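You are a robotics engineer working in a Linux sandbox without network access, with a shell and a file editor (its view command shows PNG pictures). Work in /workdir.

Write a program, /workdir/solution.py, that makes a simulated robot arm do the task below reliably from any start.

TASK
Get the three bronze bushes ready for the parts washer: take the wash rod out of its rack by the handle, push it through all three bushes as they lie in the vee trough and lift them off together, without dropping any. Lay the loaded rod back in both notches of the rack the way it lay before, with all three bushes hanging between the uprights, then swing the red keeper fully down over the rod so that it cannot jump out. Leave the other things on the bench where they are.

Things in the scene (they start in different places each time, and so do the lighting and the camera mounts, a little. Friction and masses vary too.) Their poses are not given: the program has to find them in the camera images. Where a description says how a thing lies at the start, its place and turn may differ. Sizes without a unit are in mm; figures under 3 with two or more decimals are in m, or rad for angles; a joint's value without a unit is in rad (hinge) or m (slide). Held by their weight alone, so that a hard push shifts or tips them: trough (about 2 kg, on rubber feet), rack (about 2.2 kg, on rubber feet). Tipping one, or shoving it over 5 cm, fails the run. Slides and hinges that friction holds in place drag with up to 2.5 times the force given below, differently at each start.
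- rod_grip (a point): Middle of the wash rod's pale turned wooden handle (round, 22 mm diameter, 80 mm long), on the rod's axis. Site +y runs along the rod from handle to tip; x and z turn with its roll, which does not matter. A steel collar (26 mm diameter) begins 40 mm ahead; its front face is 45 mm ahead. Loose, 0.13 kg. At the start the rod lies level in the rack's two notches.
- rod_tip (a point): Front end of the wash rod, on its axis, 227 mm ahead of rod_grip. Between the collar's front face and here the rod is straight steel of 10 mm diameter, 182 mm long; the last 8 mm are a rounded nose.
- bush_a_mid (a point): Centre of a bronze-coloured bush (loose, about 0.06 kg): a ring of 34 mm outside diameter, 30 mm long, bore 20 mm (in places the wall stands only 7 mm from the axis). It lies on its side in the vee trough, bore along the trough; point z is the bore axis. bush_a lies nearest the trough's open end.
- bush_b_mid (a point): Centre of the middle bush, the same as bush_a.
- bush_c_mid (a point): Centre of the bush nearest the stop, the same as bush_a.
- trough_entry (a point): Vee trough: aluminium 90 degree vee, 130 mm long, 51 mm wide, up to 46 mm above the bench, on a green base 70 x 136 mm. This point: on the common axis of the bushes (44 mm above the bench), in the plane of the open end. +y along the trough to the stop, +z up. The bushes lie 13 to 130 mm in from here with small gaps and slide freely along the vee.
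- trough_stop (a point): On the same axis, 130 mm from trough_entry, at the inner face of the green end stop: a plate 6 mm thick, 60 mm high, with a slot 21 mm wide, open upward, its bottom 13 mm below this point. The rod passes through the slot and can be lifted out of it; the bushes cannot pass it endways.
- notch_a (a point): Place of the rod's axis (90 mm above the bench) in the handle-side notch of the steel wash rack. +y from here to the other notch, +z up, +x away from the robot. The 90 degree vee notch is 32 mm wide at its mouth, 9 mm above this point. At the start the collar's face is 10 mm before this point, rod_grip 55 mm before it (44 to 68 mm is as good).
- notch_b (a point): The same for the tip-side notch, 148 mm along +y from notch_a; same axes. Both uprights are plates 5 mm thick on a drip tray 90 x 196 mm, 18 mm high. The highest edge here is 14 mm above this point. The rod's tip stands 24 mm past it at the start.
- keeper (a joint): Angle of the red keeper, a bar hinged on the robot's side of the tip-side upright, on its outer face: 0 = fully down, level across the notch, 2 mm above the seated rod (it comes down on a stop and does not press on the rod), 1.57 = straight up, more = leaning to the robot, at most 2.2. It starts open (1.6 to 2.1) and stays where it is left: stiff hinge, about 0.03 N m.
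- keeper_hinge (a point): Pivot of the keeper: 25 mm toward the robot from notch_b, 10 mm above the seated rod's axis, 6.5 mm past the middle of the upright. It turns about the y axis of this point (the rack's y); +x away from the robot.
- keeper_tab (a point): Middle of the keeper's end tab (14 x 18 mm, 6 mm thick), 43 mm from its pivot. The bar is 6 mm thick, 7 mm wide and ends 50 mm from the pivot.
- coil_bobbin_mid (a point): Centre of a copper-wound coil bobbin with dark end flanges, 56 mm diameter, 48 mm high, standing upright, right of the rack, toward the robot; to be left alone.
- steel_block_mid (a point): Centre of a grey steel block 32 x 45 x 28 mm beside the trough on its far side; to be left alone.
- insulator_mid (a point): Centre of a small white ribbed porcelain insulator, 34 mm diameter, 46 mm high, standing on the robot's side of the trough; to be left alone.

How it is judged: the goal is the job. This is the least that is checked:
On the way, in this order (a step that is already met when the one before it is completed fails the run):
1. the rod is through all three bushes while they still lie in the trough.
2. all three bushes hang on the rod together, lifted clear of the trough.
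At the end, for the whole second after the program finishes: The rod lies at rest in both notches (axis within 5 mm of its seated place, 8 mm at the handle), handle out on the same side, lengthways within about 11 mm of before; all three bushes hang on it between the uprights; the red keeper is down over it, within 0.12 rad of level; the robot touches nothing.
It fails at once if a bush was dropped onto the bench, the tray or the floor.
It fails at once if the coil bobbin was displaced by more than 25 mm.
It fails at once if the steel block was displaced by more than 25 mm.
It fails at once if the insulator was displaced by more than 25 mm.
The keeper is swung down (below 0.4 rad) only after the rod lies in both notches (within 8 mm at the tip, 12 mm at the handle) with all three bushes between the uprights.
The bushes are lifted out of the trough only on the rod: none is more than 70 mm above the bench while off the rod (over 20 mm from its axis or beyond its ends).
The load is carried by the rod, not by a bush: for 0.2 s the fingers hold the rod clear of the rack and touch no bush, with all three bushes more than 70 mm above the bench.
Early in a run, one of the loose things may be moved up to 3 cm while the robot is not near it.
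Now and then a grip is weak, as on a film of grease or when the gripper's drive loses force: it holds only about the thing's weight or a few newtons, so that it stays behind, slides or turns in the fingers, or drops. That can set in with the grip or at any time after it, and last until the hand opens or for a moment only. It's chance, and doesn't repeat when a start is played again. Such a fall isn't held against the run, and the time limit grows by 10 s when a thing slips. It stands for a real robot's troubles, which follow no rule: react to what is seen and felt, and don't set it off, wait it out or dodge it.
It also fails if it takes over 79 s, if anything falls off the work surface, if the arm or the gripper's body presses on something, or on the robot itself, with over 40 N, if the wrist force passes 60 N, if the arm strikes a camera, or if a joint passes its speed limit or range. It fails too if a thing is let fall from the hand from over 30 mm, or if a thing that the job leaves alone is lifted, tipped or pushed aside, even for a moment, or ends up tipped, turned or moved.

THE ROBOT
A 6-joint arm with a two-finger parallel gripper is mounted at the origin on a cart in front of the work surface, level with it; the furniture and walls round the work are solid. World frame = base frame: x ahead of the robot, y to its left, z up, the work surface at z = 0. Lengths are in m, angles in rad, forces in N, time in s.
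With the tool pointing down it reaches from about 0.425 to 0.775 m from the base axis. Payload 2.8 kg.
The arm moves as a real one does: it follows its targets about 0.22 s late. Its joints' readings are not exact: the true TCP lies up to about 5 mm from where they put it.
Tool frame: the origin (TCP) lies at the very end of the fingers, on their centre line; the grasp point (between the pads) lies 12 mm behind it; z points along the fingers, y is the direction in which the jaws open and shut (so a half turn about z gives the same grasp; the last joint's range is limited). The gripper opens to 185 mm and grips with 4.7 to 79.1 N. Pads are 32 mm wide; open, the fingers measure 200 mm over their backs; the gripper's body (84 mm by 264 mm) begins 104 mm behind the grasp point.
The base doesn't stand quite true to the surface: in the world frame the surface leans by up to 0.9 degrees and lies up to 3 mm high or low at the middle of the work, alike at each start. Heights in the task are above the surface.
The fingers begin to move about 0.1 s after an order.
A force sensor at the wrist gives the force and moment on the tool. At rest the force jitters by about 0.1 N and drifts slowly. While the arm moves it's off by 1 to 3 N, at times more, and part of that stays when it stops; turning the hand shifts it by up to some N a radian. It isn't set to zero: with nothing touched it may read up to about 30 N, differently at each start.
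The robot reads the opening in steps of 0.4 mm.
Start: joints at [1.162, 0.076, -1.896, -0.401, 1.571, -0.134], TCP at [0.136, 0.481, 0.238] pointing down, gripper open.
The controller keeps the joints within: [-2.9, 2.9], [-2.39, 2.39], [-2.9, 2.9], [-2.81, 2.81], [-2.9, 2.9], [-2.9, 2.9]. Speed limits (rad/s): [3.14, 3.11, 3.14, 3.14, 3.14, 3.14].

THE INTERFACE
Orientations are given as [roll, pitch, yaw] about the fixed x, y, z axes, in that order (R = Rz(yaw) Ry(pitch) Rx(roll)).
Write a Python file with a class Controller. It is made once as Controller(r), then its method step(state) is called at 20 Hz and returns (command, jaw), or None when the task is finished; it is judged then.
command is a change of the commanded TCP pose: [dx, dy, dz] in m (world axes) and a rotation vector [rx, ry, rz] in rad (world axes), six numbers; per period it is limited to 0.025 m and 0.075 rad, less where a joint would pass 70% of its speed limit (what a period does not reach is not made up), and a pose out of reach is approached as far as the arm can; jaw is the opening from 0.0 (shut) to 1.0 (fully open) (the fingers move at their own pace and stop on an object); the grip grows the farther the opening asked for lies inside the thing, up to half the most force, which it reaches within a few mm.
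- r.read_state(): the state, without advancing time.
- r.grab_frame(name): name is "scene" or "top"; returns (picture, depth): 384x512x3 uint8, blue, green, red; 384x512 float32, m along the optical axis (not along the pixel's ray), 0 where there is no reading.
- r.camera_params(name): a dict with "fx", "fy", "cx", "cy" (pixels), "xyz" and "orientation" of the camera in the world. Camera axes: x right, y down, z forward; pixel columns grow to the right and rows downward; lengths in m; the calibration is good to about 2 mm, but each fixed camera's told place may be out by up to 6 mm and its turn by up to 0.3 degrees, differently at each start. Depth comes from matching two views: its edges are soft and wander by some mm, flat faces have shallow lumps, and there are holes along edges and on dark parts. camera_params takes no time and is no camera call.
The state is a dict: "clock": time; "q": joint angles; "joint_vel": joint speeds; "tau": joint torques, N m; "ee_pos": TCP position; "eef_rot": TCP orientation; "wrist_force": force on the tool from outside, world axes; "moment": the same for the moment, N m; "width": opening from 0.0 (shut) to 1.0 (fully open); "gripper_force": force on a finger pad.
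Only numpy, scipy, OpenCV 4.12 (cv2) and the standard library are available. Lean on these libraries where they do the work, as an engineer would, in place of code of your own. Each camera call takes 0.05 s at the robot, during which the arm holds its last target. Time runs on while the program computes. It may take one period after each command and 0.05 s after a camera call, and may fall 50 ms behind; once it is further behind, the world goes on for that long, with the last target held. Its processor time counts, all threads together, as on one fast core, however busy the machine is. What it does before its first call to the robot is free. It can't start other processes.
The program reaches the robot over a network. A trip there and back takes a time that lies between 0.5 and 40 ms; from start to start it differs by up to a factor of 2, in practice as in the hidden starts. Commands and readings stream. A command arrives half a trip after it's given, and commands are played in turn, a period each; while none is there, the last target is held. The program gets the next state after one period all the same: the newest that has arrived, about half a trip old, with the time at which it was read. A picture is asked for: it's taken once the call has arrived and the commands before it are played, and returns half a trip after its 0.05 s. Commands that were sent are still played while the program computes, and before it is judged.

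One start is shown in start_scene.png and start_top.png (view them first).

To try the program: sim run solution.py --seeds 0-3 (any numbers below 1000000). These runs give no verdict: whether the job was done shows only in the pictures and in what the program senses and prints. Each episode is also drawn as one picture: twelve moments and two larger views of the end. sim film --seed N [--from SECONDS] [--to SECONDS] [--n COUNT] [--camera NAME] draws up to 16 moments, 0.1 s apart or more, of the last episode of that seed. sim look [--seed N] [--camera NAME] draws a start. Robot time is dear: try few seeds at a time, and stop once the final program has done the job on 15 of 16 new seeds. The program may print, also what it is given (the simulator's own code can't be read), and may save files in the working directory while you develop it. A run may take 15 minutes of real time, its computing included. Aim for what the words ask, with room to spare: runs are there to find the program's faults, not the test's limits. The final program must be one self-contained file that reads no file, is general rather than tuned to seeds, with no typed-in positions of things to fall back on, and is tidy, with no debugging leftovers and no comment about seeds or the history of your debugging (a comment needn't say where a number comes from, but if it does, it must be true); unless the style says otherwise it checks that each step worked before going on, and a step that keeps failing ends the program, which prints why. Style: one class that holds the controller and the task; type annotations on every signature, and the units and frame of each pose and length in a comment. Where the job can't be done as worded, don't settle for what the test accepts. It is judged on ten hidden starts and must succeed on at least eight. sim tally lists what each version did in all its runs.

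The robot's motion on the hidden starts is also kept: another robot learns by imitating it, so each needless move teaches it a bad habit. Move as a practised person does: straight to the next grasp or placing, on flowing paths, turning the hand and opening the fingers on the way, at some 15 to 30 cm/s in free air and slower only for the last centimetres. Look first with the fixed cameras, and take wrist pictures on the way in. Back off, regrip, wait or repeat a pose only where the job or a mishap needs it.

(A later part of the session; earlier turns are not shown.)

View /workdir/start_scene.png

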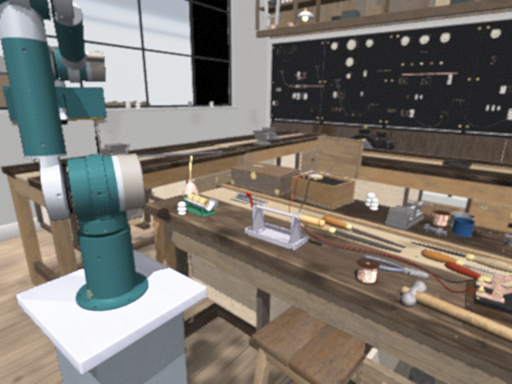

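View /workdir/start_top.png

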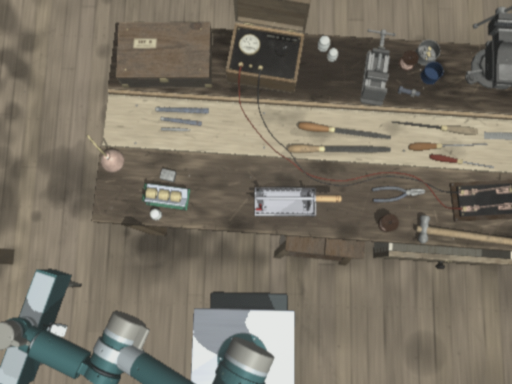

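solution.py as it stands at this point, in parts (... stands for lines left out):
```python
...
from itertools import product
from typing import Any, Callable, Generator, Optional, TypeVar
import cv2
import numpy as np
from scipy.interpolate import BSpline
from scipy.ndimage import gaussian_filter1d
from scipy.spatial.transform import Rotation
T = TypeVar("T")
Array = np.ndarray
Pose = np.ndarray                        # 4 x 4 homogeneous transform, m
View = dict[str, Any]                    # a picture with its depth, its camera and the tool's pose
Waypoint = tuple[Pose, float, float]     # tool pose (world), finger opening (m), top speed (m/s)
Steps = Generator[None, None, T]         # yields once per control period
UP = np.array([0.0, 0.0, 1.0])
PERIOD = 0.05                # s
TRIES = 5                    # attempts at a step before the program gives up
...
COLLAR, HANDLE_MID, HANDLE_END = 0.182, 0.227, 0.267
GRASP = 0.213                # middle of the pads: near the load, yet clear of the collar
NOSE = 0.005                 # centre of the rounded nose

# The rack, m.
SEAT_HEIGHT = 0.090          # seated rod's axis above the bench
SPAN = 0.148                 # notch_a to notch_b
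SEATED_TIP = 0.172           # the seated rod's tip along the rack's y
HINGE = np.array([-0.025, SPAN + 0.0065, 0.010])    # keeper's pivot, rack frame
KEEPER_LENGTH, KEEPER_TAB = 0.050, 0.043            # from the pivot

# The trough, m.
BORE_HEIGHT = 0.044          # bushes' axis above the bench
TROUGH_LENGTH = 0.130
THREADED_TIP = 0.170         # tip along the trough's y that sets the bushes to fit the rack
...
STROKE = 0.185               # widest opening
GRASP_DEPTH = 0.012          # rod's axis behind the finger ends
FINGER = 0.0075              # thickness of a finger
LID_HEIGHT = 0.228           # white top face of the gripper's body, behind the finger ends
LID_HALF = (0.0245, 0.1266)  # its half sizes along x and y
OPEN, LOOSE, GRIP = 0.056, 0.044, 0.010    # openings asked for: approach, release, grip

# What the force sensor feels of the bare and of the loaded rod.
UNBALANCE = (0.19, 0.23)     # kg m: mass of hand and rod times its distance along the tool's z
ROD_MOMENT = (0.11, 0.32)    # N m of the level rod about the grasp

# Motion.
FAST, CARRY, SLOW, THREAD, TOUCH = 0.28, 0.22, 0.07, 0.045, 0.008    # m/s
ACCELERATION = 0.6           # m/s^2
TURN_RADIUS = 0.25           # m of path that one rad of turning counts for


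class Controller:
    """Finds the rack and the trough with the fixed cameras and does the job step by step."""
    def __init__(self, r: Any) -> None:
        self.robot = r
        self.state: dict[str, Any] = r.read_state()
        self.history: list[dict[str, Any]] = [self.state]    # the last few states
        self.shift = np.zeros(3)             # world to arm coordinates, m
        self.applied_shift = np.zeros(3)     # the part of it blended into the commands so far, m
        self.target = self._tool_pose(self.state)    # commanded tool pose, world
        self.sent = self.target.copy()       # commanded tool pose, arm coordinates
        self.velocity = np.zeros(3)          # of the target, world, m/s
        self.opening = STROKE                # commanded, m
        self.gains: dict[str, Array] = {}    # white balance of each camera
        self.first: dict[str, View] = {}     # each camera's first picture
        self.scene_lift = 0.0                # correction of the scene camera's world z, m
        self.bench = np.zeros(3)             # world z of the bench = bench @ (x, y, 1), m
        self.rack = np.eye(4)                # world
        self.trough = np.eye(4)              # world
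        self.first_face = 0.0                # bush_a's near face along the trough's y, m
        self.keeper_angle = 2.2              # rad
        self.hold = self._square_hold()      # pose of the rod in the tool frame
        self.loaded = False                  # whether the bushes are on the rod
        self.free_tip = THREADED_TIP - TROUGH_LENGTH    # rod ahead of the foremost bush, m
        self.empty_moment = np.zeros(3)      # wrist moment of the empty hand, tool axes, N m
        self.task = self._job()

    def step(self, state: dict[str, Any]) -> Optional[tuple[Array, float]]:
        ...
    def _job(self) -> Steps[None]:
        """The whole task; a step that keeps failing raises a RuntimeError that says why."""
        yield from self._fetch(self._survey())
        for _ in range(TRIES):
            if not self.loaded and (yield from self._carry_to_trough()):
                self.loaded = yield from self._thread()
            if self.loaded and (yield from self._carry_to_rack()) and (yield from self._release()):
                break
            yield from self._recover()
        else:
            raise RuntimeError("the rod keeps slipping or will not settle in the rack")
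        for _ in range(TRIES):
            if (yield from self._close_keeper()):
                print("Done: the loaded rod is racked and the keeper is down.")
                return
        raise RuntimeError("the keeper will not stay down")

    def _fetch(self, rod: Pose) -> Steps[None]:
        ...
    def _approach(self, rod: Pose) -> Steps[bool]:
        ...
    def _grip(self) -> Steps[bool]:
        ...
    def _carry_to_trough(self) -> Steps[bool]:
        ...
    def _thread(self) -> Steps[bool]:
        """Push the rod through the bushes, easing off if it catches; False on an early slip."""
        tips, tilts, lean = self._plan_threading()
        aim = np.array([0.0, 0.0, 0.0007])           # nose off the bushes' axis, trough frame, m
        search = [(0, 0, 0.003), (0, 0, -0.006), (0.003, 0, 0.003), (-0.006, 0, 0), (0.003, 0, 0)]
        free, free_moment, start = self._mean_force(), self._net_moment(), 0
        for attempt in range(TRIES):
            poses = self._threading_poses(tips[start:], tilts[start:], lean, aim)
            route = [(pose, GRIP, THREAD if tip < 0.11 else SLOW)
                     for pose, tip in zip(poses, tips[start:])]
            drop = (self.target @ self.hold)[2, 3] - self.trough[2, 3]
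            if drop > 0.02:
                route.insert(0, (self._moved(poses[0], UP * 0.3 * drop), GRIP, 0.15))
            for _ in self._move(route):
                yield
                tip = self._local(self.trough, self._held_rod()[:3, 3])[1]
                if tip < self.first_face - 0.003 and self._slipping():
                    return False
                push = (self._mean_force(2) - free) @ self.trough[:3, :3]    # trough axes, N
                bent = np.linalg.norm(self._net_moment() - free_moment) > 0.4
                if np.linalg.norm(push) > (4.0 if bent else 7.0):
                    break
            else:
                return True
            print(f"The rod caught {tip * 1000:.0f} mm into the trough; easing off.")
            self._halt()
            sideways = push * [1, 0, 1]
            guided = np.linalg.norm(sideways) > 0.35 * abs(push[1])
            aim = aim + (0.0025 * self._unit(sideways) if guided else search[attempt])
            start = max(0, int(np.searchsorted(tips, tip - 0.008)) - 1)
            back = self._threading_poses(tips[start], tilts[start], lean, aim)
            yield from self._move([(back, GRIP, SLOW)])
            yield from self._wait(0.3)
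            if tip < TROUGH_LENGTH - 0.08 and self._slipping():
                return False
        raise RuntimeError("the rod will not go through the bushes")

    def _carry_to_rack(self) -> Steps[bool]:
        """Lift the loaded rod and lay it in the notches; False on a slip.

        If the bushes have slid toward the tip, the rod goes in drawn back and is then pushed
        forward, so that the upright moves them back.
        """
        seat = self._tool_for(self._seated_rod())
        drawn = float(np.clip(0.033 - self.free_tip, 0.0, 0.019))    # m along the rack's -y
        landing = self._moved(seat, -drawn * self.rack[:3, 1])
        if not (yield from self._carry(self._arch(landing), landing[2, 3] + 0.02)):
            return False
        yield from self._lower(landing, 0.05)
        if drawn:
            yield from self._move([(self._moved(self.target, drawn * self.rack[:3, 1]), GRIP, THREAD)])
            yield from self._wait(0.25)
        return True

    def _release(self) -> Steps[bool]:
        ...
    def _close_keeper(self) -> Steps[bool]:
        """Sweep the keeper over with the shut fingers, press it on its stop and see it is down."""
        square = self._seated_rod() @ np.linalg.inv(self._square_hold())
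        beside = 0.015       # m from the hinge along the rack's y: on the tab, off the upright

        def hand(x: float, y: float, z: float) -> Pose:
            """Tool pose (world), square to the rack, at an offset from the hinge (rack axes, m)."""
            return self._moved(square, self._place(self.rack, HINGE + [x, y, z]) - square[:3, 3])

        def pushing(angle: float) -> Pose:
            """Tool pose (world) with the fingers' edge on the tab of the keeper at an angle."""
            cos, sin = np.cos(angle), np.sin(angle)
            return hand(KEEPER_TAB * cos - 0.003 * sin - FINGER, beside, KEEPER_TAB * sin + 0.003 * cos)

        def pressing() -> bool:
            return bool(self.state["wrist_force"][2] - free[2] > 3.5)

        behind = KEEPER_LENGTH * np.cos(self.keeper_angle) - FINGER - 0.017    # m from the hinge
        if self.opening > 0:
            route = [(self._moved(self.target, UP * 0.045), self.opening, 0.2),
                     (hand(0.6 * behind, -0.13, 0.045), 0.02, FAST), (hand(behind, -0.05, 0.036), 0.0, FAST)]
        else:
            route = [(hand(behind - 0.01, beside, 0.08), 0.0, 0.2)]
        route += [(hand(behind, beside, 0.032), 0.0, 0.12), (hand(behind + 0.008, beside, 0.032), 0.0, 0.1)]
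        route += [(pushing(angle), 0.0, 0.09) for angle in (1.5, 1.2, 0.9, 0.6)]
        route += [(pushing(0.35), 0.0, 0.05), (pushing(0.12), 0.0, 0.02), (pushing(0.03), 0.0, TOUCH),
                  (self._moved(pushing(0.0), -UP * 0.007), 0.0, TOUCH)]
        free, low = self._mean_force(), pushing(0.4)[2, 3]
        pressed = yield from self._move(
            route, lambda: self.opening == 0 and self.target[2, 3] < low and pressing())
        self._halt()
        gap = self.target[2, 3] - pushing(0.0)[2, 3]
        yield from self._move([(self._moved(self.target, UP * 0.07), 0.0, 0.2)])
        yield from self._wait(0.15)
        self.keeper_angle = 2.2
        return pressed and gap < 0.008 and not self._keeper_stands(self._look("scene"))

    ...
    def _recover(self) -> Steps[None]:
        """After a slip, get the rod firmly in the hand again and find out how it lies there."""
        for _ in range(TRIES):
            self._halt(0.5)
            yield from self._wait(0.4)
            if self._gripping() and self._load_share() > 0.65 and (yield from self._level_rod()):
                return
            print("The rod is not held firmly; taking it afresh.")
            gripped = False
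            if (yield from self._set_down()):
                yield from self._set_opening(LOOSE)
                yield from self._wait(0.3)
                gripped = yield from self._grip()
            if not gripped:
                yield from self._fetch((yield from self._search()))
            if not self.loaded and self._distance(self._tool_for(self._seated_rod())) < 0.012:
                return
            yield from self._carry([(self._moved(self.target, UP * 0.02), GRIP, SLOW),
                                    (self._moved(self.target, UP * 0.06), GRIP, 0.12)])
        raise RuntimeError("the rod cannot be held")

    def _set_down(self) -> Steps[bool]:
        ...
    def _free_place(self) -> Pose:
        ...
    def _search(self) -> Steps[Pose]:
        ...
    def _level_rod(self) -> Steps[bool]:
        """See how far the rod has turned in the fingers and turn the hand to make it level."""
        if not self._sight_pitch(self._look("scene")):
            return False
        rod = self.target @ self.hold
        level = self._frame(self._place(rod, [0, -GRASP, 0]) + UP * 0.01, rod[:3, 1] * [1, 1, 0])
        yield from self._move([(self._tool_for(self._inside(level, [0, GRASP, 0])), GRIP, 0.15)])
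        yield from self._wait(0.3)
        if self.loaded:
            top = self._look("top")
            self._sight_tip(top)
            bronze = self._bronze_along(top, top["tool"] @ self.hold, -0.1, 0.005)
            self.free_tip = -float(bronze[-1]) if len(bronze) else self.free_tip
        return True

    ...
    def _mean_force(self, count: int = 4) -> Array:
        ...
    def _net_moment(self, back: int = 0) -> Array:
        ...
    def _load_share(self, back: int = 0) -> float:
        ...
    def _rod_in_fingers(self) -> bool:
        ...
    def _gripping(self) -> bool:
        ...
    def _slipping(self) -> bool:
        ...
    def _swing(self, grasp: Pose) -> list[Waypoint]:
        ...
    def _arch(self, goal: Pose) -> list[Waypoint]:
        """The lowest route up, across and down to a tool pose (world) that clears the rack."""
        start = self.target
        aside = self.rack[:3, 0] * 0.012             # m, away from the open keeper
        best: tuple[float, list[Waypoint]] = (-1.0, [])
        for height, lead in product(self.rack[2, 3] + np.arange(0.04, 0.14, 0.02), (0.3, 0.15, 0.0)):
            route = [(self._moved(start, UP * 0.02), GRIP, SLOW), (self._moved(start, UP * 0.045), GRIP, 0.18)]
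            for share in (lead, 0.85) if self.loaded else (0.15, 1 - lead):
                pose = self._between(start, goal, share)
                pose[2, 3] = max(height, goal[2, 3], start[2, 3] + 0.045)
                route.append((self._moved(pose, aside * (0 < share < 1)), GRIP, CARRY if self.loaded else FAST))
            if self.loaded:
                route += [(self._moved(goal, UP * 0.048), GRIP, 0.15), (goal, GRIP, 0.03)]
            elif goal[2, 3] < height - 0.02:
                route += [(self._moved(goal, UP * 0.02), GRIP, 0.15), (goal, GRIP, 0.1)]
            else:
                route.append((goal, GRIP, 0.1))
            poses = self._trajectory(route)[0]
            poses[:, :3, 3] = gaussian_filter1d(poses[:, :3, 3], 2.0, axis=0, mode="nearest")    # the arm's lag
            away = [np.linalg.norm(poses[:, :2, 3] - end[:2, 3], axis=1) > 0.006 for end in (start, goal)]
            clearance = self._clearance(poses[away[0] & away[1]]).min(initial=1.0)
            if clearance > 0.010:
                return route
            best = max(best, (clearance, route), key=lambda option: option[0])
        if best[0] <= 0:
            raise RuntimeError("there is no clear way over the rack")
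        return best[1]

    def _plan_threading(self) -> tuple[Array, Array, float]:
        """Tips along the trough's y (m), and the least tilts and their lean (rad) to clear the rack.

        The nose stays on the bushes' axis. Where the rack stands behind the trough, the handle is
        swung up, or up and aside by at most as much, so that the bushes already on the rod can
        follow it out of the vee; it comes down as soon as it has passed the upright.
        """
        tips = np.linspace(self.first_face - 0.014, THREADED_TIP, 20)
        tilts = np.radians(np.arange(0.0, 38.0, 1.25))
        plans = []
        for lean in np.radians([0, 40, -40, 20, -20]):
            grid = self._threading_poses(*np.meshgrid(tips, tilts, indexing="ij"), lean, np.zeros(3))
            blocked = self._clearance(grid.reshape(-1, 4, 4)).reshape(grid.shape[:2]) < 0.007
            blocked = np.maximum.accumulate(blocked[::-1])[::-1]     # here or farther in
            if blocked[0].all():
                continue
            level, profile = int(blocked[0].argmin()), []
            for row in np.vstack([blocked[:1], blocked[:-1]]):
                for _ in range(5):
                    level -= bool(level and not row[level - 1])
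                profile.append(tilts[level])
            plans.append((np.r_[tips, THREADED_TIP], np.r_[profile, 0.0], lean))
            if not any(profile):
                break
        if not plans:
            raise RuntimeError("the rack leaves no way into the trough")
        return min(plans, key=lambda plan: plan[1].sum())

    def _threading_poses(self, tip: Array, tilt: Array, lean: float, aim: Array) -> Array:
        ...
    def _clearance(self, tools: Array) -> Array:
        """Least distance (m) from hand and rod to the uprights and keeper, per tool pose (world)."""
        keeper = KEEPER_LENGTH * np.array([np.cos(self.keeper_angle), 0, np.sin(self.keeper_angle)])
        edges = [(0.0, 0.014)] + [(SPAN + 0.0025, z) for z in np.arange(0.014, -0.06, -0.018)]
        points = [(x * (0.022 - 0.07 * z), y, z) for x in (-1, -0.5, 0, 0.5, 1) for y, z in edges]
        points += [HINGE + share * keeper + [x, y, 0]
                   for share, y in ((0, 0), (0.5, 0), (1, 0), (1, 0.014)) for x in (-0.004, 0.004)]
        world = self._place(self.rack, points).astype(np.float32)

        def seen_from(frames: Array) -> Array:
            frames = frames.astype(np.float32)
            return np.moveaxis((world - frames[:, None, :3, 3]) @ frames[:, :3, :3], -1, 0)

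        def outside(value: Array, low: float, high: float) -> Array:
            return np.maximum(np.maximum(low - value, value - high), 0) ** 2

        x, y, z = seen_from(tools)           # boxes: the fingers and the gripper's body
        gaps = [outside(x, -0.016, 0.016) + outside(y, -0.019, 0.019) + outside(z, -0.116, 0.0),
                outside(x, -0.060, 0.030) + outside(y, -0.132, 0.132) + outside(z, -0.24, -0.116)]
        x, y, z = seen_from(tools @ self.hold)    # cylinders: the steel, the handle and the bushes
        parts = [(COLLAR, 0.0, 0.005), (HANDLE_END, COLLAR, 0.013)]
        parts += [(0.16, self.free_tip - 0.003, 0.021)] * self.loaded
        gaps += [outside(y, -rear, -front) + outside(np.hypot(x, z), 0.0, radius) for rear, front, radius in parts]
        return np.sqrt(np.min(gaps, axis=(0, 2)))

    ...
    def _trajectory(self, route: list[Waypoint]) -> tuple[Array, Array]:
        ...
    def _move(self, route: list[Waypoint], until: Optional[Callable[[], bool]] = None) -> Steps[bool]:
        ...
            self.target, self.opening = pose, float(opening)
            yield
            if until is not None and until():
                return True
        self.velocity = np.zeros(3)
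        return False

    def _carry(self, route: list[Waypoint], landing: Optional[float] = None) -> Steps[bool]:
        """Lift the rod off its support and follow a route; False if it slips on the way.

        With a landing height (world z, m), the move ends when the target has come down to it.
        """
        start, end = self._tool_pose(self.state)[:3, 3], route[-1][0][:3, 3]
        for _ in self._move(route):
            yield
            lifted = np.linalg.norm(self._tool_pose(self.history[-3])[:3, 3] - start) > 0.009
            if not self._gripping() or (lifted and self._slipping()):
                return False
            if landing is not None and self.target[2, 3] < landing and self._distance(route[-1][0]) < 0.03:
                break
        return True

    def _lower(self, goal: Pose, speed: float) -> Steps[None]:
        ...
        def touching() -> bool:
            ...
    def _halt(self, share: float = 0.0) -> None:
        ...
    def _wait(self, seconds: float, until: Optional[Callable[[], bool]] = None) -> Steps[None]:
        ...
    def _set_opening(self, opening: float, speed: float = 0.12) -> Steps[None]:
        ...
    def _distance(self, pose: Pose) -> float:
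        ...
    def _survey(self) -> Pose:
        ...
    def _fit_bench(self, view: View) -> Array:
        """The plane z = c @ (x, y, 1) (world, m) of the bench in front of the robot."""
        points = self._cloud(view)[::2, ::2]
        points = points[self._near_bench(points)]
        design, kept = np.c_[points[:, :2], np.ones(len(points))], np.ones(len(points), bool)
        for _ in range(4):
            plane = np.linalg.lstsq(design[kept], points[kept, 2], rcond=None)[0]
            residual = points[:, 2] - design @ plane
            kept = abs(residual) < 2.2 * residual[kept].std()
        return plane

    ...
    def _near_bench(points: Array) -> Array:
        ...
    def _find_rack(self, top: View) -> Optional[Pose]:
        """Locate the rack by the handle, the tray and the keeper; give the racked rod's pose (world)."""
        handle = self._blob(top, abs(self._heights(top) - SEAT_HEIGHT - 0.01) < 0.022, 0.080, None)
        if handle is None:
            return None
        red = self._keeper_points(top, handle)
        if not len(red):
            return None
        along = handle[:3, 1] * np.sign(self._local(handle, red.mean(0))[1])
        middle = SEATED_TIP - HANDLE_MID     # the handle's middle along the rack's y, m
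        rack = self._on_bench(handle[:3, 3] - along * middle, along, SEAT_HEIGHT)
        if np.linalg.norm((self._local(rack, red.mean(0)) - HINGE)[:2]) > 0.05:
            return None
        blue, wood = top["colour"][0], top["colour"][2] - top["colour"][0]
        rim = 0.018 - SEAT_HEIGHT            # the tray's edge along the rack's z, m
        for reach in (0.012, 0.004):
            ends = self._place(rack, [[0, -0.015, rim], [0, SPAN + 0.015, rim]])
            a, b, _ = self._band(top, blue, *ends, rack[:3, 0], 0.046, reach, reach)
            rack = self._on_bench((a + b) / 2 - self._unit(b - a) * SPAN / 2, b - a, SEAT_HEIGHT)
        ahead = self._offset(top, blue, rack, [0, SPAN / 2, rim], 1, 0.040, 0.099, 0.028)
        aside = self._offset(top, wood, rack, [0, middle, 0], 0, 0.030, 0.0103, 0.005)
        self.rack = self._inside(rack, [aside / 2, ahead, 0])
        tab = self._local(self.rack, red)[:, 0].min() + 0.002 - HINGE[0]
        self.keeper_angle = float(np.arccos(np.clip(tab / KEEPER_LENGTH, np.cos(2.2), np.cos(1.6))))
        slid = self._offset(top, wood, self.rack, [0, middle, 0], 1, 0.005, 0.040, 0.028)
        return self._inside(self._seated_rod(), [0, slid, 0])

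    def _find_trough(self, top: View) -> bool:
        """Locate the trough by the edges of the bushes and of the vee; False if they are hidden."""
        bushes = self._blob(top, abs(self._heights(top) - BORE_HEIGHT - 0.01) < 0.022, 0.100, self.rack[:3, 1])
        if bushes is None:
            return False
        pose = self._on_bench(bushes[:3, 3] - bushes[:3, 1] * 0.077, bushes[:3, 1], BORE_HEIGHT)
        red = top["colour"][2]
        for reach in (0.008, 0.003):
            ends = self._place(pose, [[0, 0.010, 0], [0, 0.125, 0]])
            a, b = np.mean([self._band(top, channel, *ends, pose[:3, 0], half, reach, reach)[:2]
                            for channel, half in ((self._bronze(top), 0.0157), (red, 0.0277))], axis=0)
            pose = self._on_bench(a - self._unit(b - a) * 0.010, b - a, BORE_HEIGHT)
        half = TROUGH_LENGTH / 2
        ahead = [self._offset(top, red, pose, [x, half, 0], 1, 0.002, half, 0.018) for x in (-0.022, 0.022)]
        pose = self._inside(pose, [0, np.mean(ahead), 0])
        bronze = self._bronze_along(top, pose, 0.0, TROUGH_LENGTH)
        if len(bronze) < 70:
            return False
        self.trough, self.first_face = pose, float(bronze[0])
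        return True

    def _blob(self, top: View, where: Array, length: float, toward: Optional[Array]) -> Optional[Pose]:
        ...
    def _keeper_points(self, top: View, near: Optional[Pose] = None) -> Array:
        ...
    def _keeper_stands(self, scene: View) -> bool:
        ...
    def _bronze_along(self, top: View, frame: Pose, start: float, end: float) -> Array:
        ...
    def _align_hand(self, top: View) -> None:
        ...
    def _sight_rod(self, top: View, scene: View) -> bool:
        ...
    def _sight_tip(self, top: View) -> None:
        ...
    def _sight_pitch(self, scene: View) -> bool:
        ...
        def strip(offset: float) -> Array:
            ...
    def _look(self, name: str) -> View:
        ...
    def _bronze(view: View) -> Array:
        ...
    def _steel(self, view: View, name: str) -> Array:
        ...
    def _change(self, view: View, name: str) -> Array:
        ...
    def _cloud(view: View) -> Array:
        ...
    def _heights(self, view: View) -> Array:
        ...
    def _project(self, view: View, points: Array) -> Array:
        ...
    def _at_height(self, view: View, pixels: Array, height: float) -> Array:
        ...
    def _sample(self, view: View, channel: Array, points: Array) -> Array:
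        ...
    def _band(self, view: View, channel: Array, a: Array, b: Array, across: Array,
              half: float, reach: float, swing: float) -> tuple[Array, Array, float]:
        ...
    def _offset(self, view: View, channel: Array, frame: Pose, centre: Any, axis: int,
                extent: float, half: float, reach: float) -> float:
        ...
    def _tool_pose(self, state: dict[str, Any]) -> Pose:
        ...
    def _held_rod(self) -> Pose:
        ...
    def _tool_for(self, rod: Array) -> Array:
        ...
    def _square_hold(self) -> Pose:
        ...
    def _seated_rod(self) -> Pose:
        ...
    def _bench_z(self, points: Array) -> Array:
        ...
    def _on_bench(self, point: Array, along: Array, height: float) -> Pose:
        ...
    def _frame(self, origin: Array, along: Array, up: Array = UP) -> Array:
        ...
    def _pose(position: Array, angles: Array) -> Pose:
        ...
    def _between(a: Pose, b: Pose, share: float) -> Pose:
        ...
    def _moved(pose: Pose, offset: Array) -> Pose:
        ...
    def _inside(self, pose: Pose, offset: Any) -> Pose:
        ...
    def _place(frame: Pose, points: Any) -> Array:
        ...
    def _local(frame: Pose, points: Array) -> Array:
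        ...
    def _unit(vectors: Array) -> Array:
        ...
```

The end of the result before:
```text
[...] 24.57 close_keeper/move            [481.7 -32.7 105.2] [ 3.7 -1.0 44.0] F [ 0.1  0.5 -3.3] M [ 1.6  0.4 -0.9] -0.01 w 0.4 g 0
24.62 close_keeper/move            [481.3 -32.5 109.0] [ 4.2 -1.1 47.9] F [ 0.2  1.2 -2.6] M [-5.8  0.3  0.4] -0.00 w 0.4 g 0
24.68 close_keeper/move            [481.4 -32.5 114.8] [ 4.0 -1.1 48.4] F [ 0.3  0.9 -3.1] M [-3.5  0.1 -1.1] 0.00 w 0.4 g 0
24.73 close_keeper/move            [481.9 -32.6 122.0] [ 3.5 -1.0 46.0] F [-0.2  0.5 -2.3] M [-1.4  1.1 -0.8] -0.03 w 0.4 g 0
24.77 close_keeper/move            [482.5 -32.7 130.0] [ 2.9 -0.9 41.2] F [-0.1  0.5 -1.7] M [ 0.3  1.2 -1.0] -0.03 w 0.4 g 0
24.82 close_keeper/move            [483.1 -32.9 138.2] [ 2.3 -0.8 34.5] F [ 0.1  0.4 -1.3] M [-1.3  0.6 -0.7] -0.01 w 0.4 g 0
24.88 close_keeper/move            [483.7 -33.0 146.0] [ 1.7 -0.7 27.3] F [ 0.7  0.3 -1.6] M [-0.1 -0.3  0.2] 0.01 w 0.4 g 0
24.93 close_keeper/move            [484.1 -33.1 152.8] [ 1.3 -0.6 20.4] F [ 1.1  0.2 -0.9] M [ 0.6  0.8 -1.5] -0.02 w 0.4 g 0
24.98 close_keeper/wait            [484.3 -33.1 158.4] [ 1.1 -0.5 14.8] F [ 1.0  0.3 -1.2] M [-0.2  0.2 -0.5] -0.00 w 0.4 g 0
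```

```bash
cd /workdir; cat > a8.py <<'E'
import pickle,glob,numpy as np,cv2,solution as S
np.set_printoptions(precision=1,suppress=True,linewidth=200,sign=' ')
D=pickle.load(open(glob.glob('r/011*')[0],'rb'));c=object.__new__(S.Controller);c.__dict__.update(D);c.loaded=False;c.keeper_angle=1.8
for l in D['L']:
    if any(abs(l['clock']-t)<.02 for t in(8.4,8.65,8.7,9.9,11.3,13.5)):
        T=c._tool_pose(l);c.hold=l['hold'];print(l['clock'],'tcp',c._local(c.rack,T[:3,3])*1e3,'corner',c._local(c.rack,c._place(T,[.016,-.0185,0]))*1e3,'tip',c._local(c.trough,(T@c.hold)[:3,3])*1e3,c._clearance(T[None])*1e3)
print(c.first_face)
V=[v for v in D['V'] if v['name']=='top'];o=[]
for v in(V[0],V[-2],V[-1]):
    o.append(cv2.resize(np.clip(cv2.merge(v['colour'])[150:240,140:350],0,255).astype('u1'),None,fx=6,fy=6,interpolation=cv2.INTER_CUBIC))
cv2.imwrite('t.png',np.vstack(o))
E
python3 a8.py; sim film --seed 6 --from 8.4 --to 11.6 --n 4 --camera scene
```

View /workdir/t.png

```text
picture: /workdir/pics/part_2_6.png
Traceback (most recent call last):
  File "/workdir/a8.py", line 6, in <module>
    T=c._tool_pose(l);c.hold=l['hold'];print(l['clock'],'tcp',c._local(c.rack,T[:3,3])*1e3,'corner',c._local(c.rack,c._place(T,[.016,-.0185,0]))*1e3,'tip',c._local(c.trough,(T@c.hold)[:3,3])*1e3,c._clearance(T[None])*1e3)
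                                                                                                                                                                                                   ~~~~~~~~~~~~^^^^^^^^^
  File "/workdir/solution.py", line 544, in _clearance
    parts += [(0.16, self.free_tip - 0.003, 0.021)] * self.loaded
                     ^^^^^^^^^^^^^
AttributeError: 'Controller' object has no attribute 'free_tip'
```

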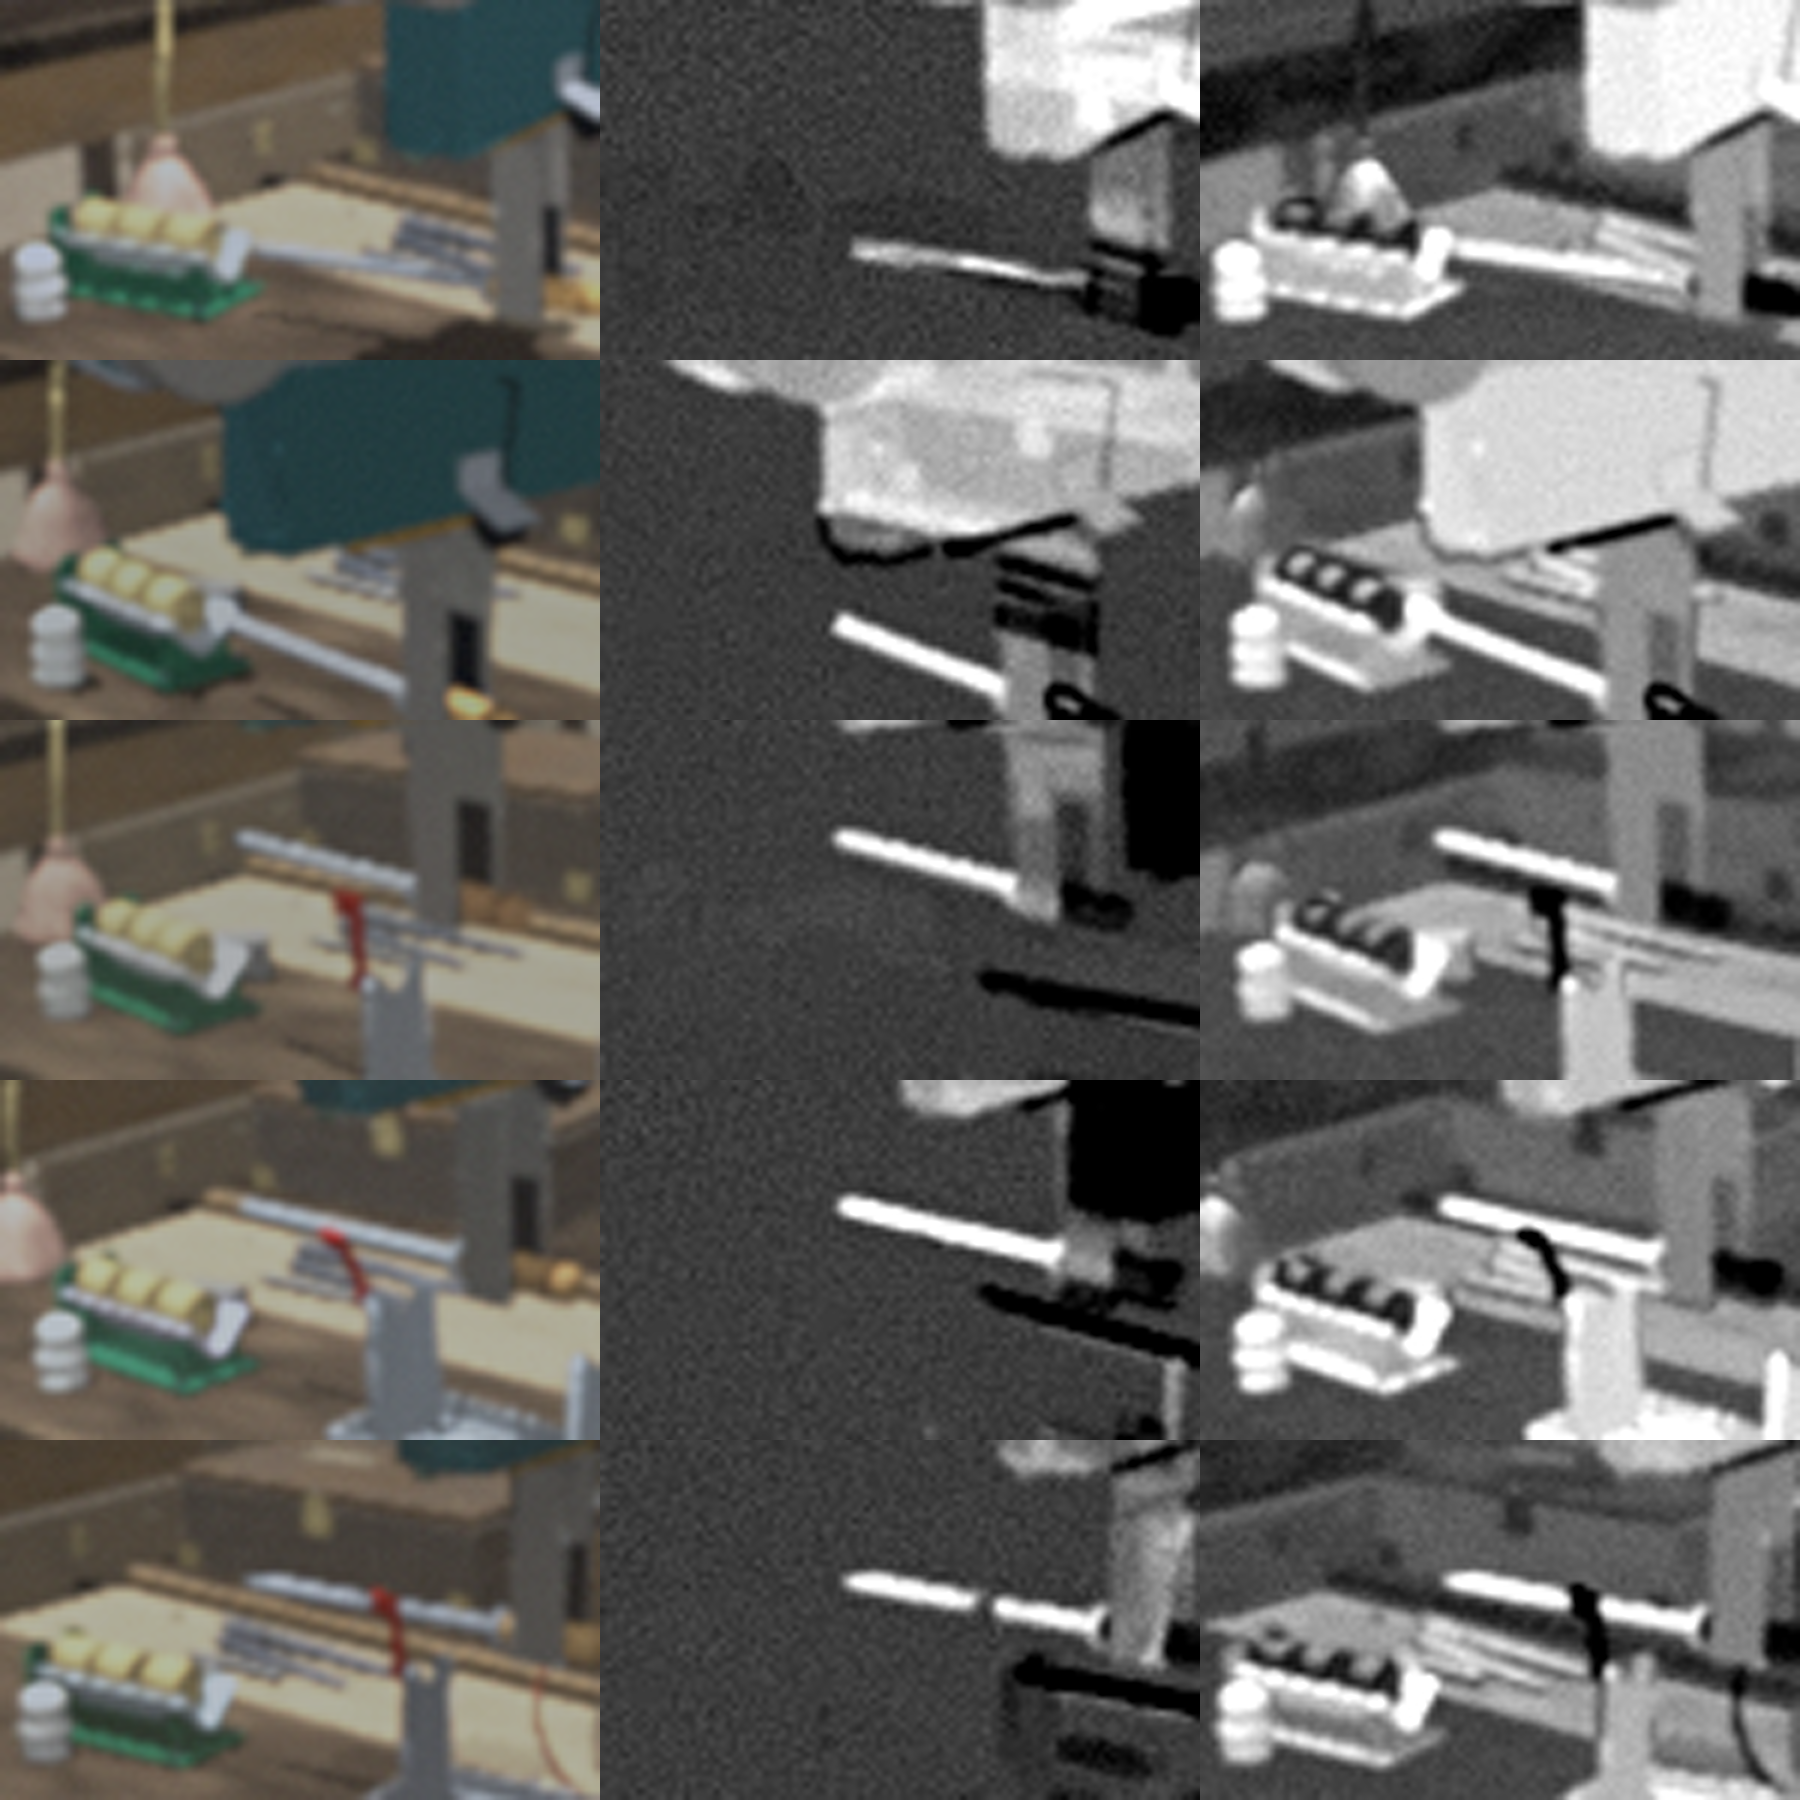

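```bash
cd /workdir; sed -i 's/c.loaded=False;/c.loaded=False;c.free_tip=.04;/' a8.py; python3 a8.py
```

View /workdir/t.png

```text
8.4 tcp [ 50.5 121.2 -21.6] corner [ 30.1 134.4 -24.1] tip [-1.   7.3  2.1] [ 11.]
8.65 tcp [ 51.6 131.  -21.7] corner [ 31.2 144.2 -24.2] tip [-0.1 17.1  1.3] [ 8.5]
8.7 tcp [ 51.5 131.7 -21.5] corner [ 31.1 144.9 -24.2] tip [  0.   17.7   0.6] [ 8.2]
9.9 tcp [ 50.9 138.4 -19.5] corner [ 30.4 151.6 -22.1] tip [-0.7 24.5  3.5] [ 6.5]
11.3 tcp [ 51.3 142.5 -26.7] corner [ 30.8 155.7 -29.2] tip [-0.7 28.6 -2.9] [ 7.4]
13.5 tcp [ 50.  180.9 -27.9] corner [ 30.  194.8 -29.9] tip [  4.5  68.5   3.2] [ 15.9]
0.014
```

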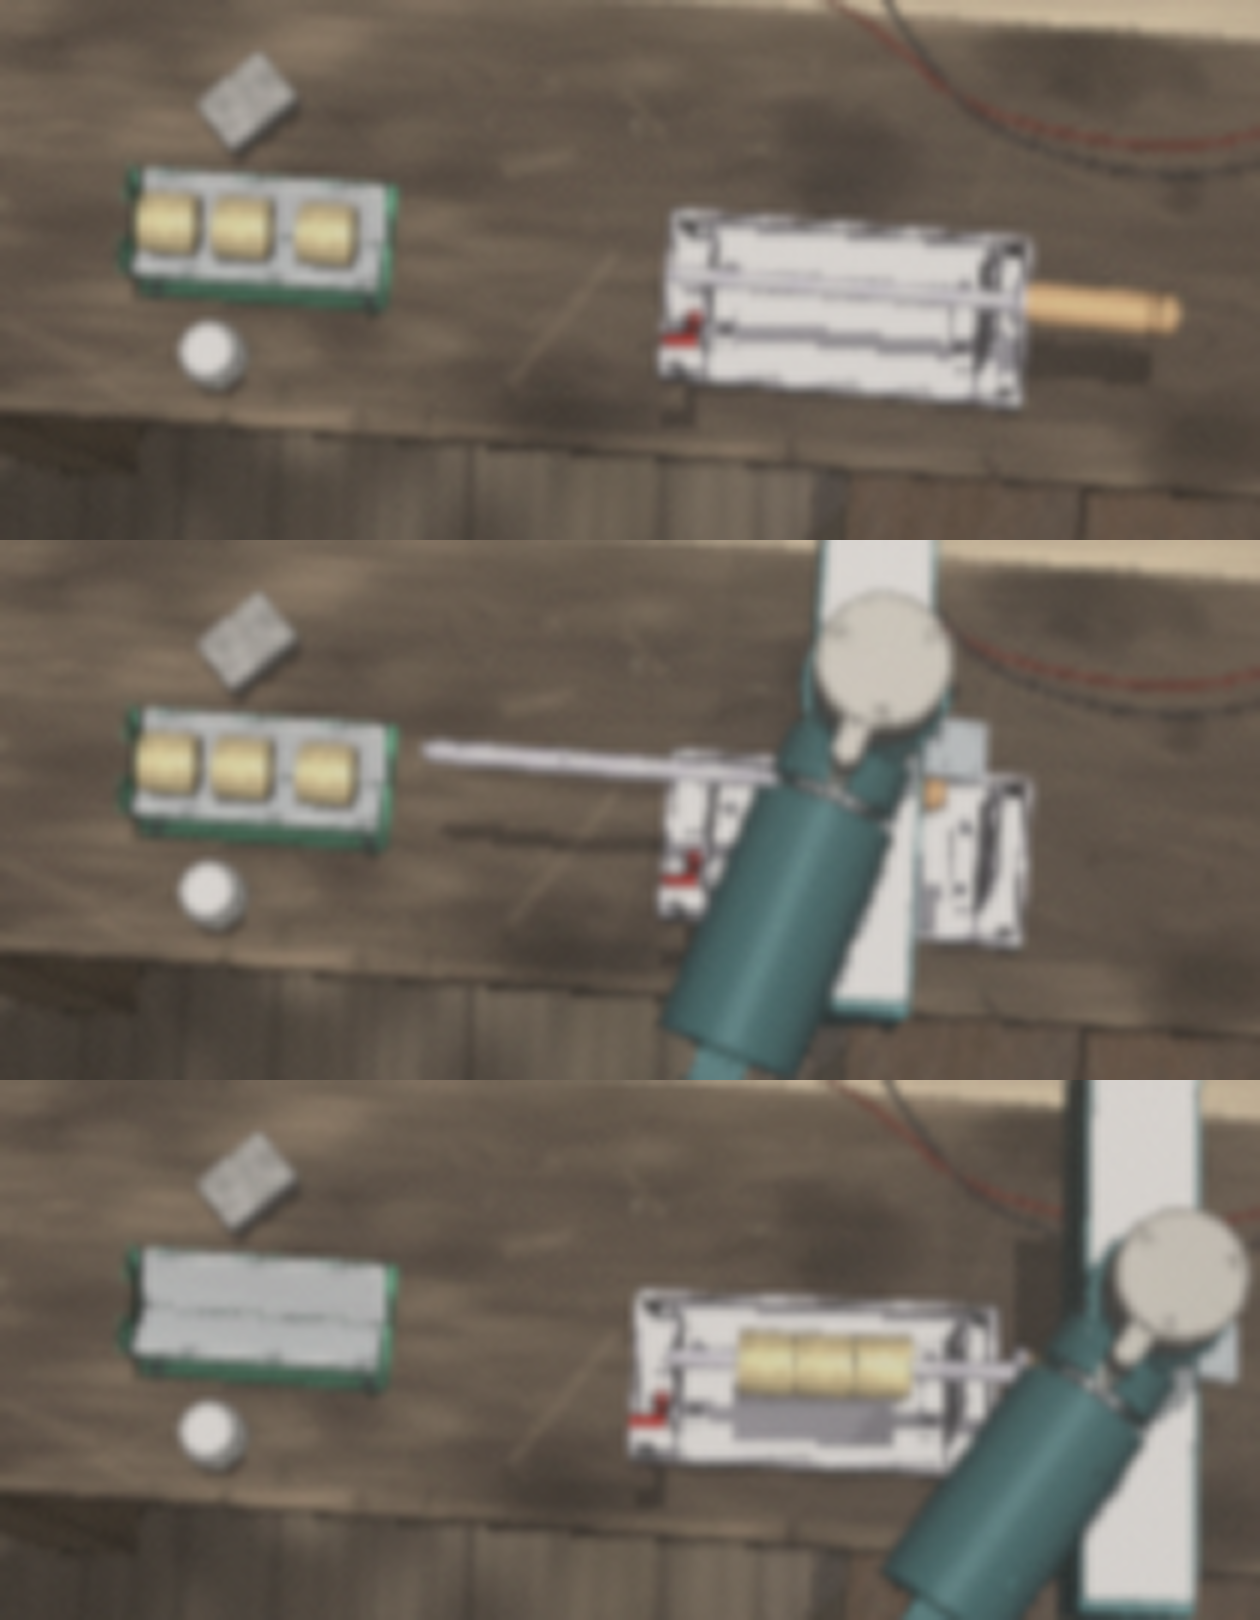

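```bash
cd /workdir; python3 - <<'E'
s=open('solution.py').read()
def rep(a,b):
    global s
    assert s.count(a)==1,a
    s=s.replace(a,b)
rep("points = [(x * (0.022 - 0.07 * z), y, z) for x in (-1, -0.5, 0, 0.5, 1) for y, z in edges]","points = [(x, y, z) for x in np.linspace(-UPRIGHT_HALF, UPRIGHT_HALF, 6) for y, z in edges]")
rep("SEATED_TIP = 0.172 ","UPRIGHT_HALF = 0.035         # half width of an upright, with room to spare\nSEATED_TIP = 0.172 ")
rep("tilts = np.radians(np.arange(0.0, 38.0, 1.25))","tilts = np.radians(np.arange(0.0, 38.0, 1.5))")
rep('''                for _ in range(5):
                    level''','''                for _ in range(4):
                    level''')
rep("        self.free_tip = THREADED","        self.knocked = False                 # whether a mishap may have shoved the rack\n        self.free_tip = THREADED")
rep('''            self._halt()
            sideways''','''            self.knocked = True
            self._halt()
            sideways''')
rep('''            yield from self._wait(0.3)
            if tip < TROUGH''','''            yield from self._wait(0.3)
            self._find_trough(self._look("top"))
            if tip < TROUGH''')
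rep('''        seat = self._tool_for(self._seated_rod())
        drawn = float(np.clip(0.033 - self.free_tip, 0.0, 0.019))    # m along the rack's -y
        landing = self._moved(seat, -drawn * self.rack[:3, 1])
        if not (yield from self._carry(self._arch(landing), landing[2, 3] + 0.02)):
            return False
''','''        def over_seat(height: float) -> Pose:
            """Tool pose (world) with the drawn-back rod at a height (m) above its seat."""
            return self._tool_for(self._inside(self._seated_rod(), [0, -drawn, height]))

        drawn = float(np.clip(0.033 - self.free_tip, 0.0, 0.019))    # m along the rack's -y
        if self.knocked:
            if not (yield from self._carry(self._arch(over_seat(0.06)))):
                return False
            yield from self._wait(0.2)
            self._fit_rack(self._look("top"), self.rack)
            route = [(over_seat(0.05), GRIP, SLOW), (over_seat(0.03), GRIP, SLOW), (over_seat(0.0), GRIP, 0.03)]
        else:
            route = self._arch(over_seat(0.0))
        landing = over_seat(0.0)
        if not (yield from self._carry(route, 0.02)):
            return False
''')
rep('''    def _carry(self, route: list[Waypoint], landing: Optional[float] = None) -> Steps[bool]:
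        """Lift the rod off its support and follow a route; False if it slips on the way.

        With a landing height (world z, m), the move ends when the target has come down to it.
        """
        start, end = self._tool_pose(self.state)[:3, 3], route[-1][0][:3, 3]
''','''    def _carry(self, route: list[Waypoint], short: float = 0.0) -> Steps[bool]:
        """Lift the rod and follow a route to within `short` (m) of its end; False if it slips."""
        start = self._tool_pose(self.state)[:3, 3]
''')
rep("if landing is not None and self.target[2, 3] < landing and self._distance(route[-1][0]) < 0.03:","if self._distance(route[-1][0]) < short:")
rep('''            if self.loaded:
                route += [(self._moved(goal, UP * 0.048), GRIP, 0.15), (goal, GRIP, 0.03)]
            elif goal[2, 3] < height - 0.02:
                route += [(self._moved(goal, UP * 0.02), GRIP, 0.15), (goal, GRIP, 0.1)]
            else:
                route.append((goal, GRIP, 0.1))
''','''            if goal[2, 3] < height - 0.02:
                route.append((self._moved(goal, UP * (0.048 if self.loaded else 0.02)), GRIP, 0.15))
            route.append((goal, GRIP, 0.04 if self.loaded else 0.1))
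''')
rep('''        for _ in range(TRIES):
            self._halt(0.5)''','''        self.knocked = True
        for _ in range(TRIES):
            self._halt(0.5)''')
rep('''        route += [(pushing(0.35), 0.0, 0.05), (pushing(0.12), 0.0, 0.02), (pushing(0.03), 0.0, TOUCH),
                  (self._moved(pushing(0.0), -UP * 0.007), 0.0, TOUCH)]
        free, low = self._mean_force(), pushing(0.4)[2, 3]
        pressed = yield from self._move(
            route, lambda: self.opening == 0 and self.target[2, 3] < low and pressing())
''','''        route += [(pushing(0.3), 0.0, 0.06), (pushing(0.01), 0.0, 0.02)]
        free, low = self._mean_force(), pushing(0.4)[2, 3]
        pressed = ((yield from self._move(route, pressing))
                   or (yield from self._move([(self._moved(pushing(0.0), -UP * 0.007), 0.0, TOUCH)], pressing)))
''')
rep('''            return bool(self.state["wrist_force"][2] - free[2] > 3.5)''','''            down = self.opening == 0 and self.target[2, 3] < low
            return bool(down and self.state["wrist_force"][2] - free[2] > 3.0)''')
rep("0.045, 0.008    # m/s","0.045, 0.004    # m/s")
a=s.index("        along = handle[:3, 1] * np.sign(self._local(handle, red");b=s.index("    def _find_trough")
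s=s[:a]+'''        along = handle[:3, 1] * np.sign(self._local(handle, red.mean(0))[1])
        middle = SEATED_TIP - HANDLE_MID     # the handle's middle along the rack's y, m
        rack = self._on_bench(handle[:3, 3] - along * middle, along, SEAT_HEIGHT)
        if np.linalg.norm((self._local(rack, red.mean(0)) - HINGE)[:2]) > 0.05:
            return None
        self._fit_rack(top, rack)
        wood = top["colour"][2] - top["colour"][0]
        aside = self._offset(top, wood, self.rack, [0, middle, 0], 0, 0.030, 0.0103, 0.005)
        self.rack = self._inside(self.rack, [aside / 2, 0, 0])
        slid = self._offset(top, wood, self.rack, [0, middle, 0], 1, 0.005, 0.040, 0.028)
        return self._inside(self._seated_rod(), [0, slid, 0])

    def _fit_rack(self, top: View, rack: Pose) -> None:
        """Refine a rough pose (world) of the rack on the edges of its tray, and read the keeper."""
        blue, red = top["colour"][0], self._keeper_points(top, rack)
        rim = 0.018 - SEAT_HEIGHT            # the tray's edge along the rack's z, m
        if len(red):
            rack = self._inside(rack, [0, self._local(rack, red.mean(0))[1] - HINGE[1] - 0.005, 0])
        for reach in (0.014, 0.004):
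            ends = self._place(rack, [[0, -0.015, rim], [0, SPAN + 0.015, rim]])
            a, b, _ = self._band(top, blue, *ends, rack[:3, 0], 0.046, reach, reach)
            rack = self._on_bench((a + b) / 2 - self._unit(b - a) * SPAN / 2, b - a, SEAT_HEIGHT)
        ahead = self._offset(top, blue, rack, [0, SPAN / 2, rim], 1, 0.040, 0.099, 0.009)
        self.rack = self._inside(rack, [0, ahead, 0])
        if len(red):
            tab = self._local(self.rack, red)[:, 0].min() + 0.002 - HINGE[0]
            self.keeper_angle = float(np.arccos(np.clip(tab / KEEPER_LENGTH, np.cos(2.2), np.cos(1.6))))

'''+s[b:]
open('solution.py','w').write(s)
E
cat > a9.py <<'E'
import pickle,glob,numpy as np,cv2,time,solution as S
np.set_printoptions(precision=1,suppress=True,linewidth=200,sign=' ')
class R:
    def read_state(s):return dict(ee_pos=np.zeros(3),eef_rot=np.zeros(3))
for f in sorted(glob.glob('r/*')):
    D=pickle.load(open(f,'rb'));c=S.Controller(R());V=D['V'];it=iter(V)
    c._look=lambda n:next(it);rod=c._survey();k=c._local(c.rack,c._keeper_points(V[0]).mean(0))-S.HINGE
    t=time.process_time();p=c._plan_threading();t=time.process_time()-t
    K=[l for l in D['L'] if 'keeper' in l['ph']];g=0
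    if K:g=(min(l['ee_pos'][2] for l in K[25:])-D['shift'][2]-c._place(D['rack'],S.HINGE+[.035,.015,.003])[2])*1e3
    r0=c.rack.copy();c._fit_rack([v for v in V if v['name']=='top'][-1],r0)
    print(f[2:5],k[:2]*1e3,(r0-D['rack'])[:3,3]*1e3,'refit',c._local(r0,c.rack[:3,3])*1e3,np.degrees(p[2]),np.degrees(p[1][::2]),round(t,3),'contact',round(g,1))
E
OPENBLAS_NUM_THREADS=1 python3 a9.py; cat solution.py tail.py > dev.py; sim run dev.py --seeds 6 | grep -v -e printed
```

```text
000 [-16.3   4.5] [-0.7  0.8  0.1] refit [ 0.3 -0.2  0. ] 0.0 [ 0.  0.  0.  0.  0.  0.  0.  0.  0.  0.  0.] 0.006 contact -0.2
001 [-10.    2.7] [-0.5  1.5  0.1] refit [ 0.5 -0.   0. ] 0.0 [ 0.  0.  0.  0.  0.  0.  0.  0.  0.  0.  0.] 0.007 contact 0.8
002 [-4.3  1.9] [-0.6  0.9 -0.1] refit [-0.1 -0.4 -0. ] 40.0 [ 9.  9.  6.  6.  0.  0.  0.  0.  0.  0.  0.] 0.015 contact -0.2
003 [-18.7   5.7] [-0.7  1.  -0.1] refit [ 0.3 -0.2 -0. ] 0.0 [ 27.   27.   24.   22.5  21.   19.5  18.    7.5   1.5   0.    0. ] 0.017 contact 2.9
004 [-8.9  1.8] [-0.9  1.3 -0.3] refit [-0.2 -0.  -0. ] 40.0 [ 22.5  22.5  22.5  19.5  18.   15.   13.5   3.    0.    0.    0. ] 0.015 contact 0.7
005 [-2.1  3.3] [ 0.   0.1 -0. ] refit [ 0.9 -0.5 -0. ] 0.0 [ 0.  0.  0.  0.  0.  0.  0.  0.  0.  0.  0.] 0.003 contact 0
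006 [-13.9   2.6] [-0.   0.1 -0. ] refit [ 0.6 -0.6 -0. ] -40.0 [ 10.5  10.5   9.    6.    3.    3.    0.    0.    0.    0.    0. ] 0.017 contact 0
007 [-13.1   3.1] [ 0.1 -0.  -0. ] refit [ 1.  0.  0.] 0.0 [ 0.  0.  0.  0.  0.  0.  0.  0.  0.  0.  0.] 0.003 contact 0
008 [-15.5   4.2] [-0.1  0.1 -0. ] refit [ 0.7 -0.9 -0. ] 40.0 [ 21.   21.   21.   19.5  15.   13.5   7.5   3.    0.    0.    0. ] 0.017 contact 0
009 [-6.2  7.1] [ 0.   0.1 -0. ] refit [ 0.1 -0.4  0. ] 0.0 [ 0.  0.  0.  0.  0.  0.  0.  0.  0.  0.  0.] 0.003 contact 0
010 [-16.6   4.6] [-0.  -0.1  0. ] refit [ 0.2  0.8 -0. ] 0.0 [ 0.  0.  0.  0.  0.  0.  0.  0.  0.  0.  0.] 0.003 contact 0
011 [-15.5   4.2] [-0.5  0.3  0. ] refit [  4.6  17.1   0. ] 40.0 [ 21.   21.   21.   19.5  15.   13.5   7.5   3.    0.    0.    0. ] 0.014 contact -0.7
seed 6: ran (24.87 s, 0.06 s of it while the program computed)
  peaks (forces smoothed over 0.04 s; joint_speed as a share of its limit): {'wrist_N': 8.71, 'joint_speed': 0.21}
    RECOVER t=13.26 loaded True w 21.5 g 39.5 share 0.38
    Done: the loaded rod is racked and the keeper is down.
    shift [-1.3  0.2 -4.6] rod [-1.2 -0.  -0.4] gap 175 tilt 22/40 pitch 1.6 True [('carry_to_trough/wait', 0.11)] F ('grip', 0.8) ('thread', 2.3) ('carry_', 3.1) ('keeper', 8.6)
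    /workdir/r/012_84.pkl
seed 6 drawn, picture: /workdir/pics/film_21_6.png
1 run
```

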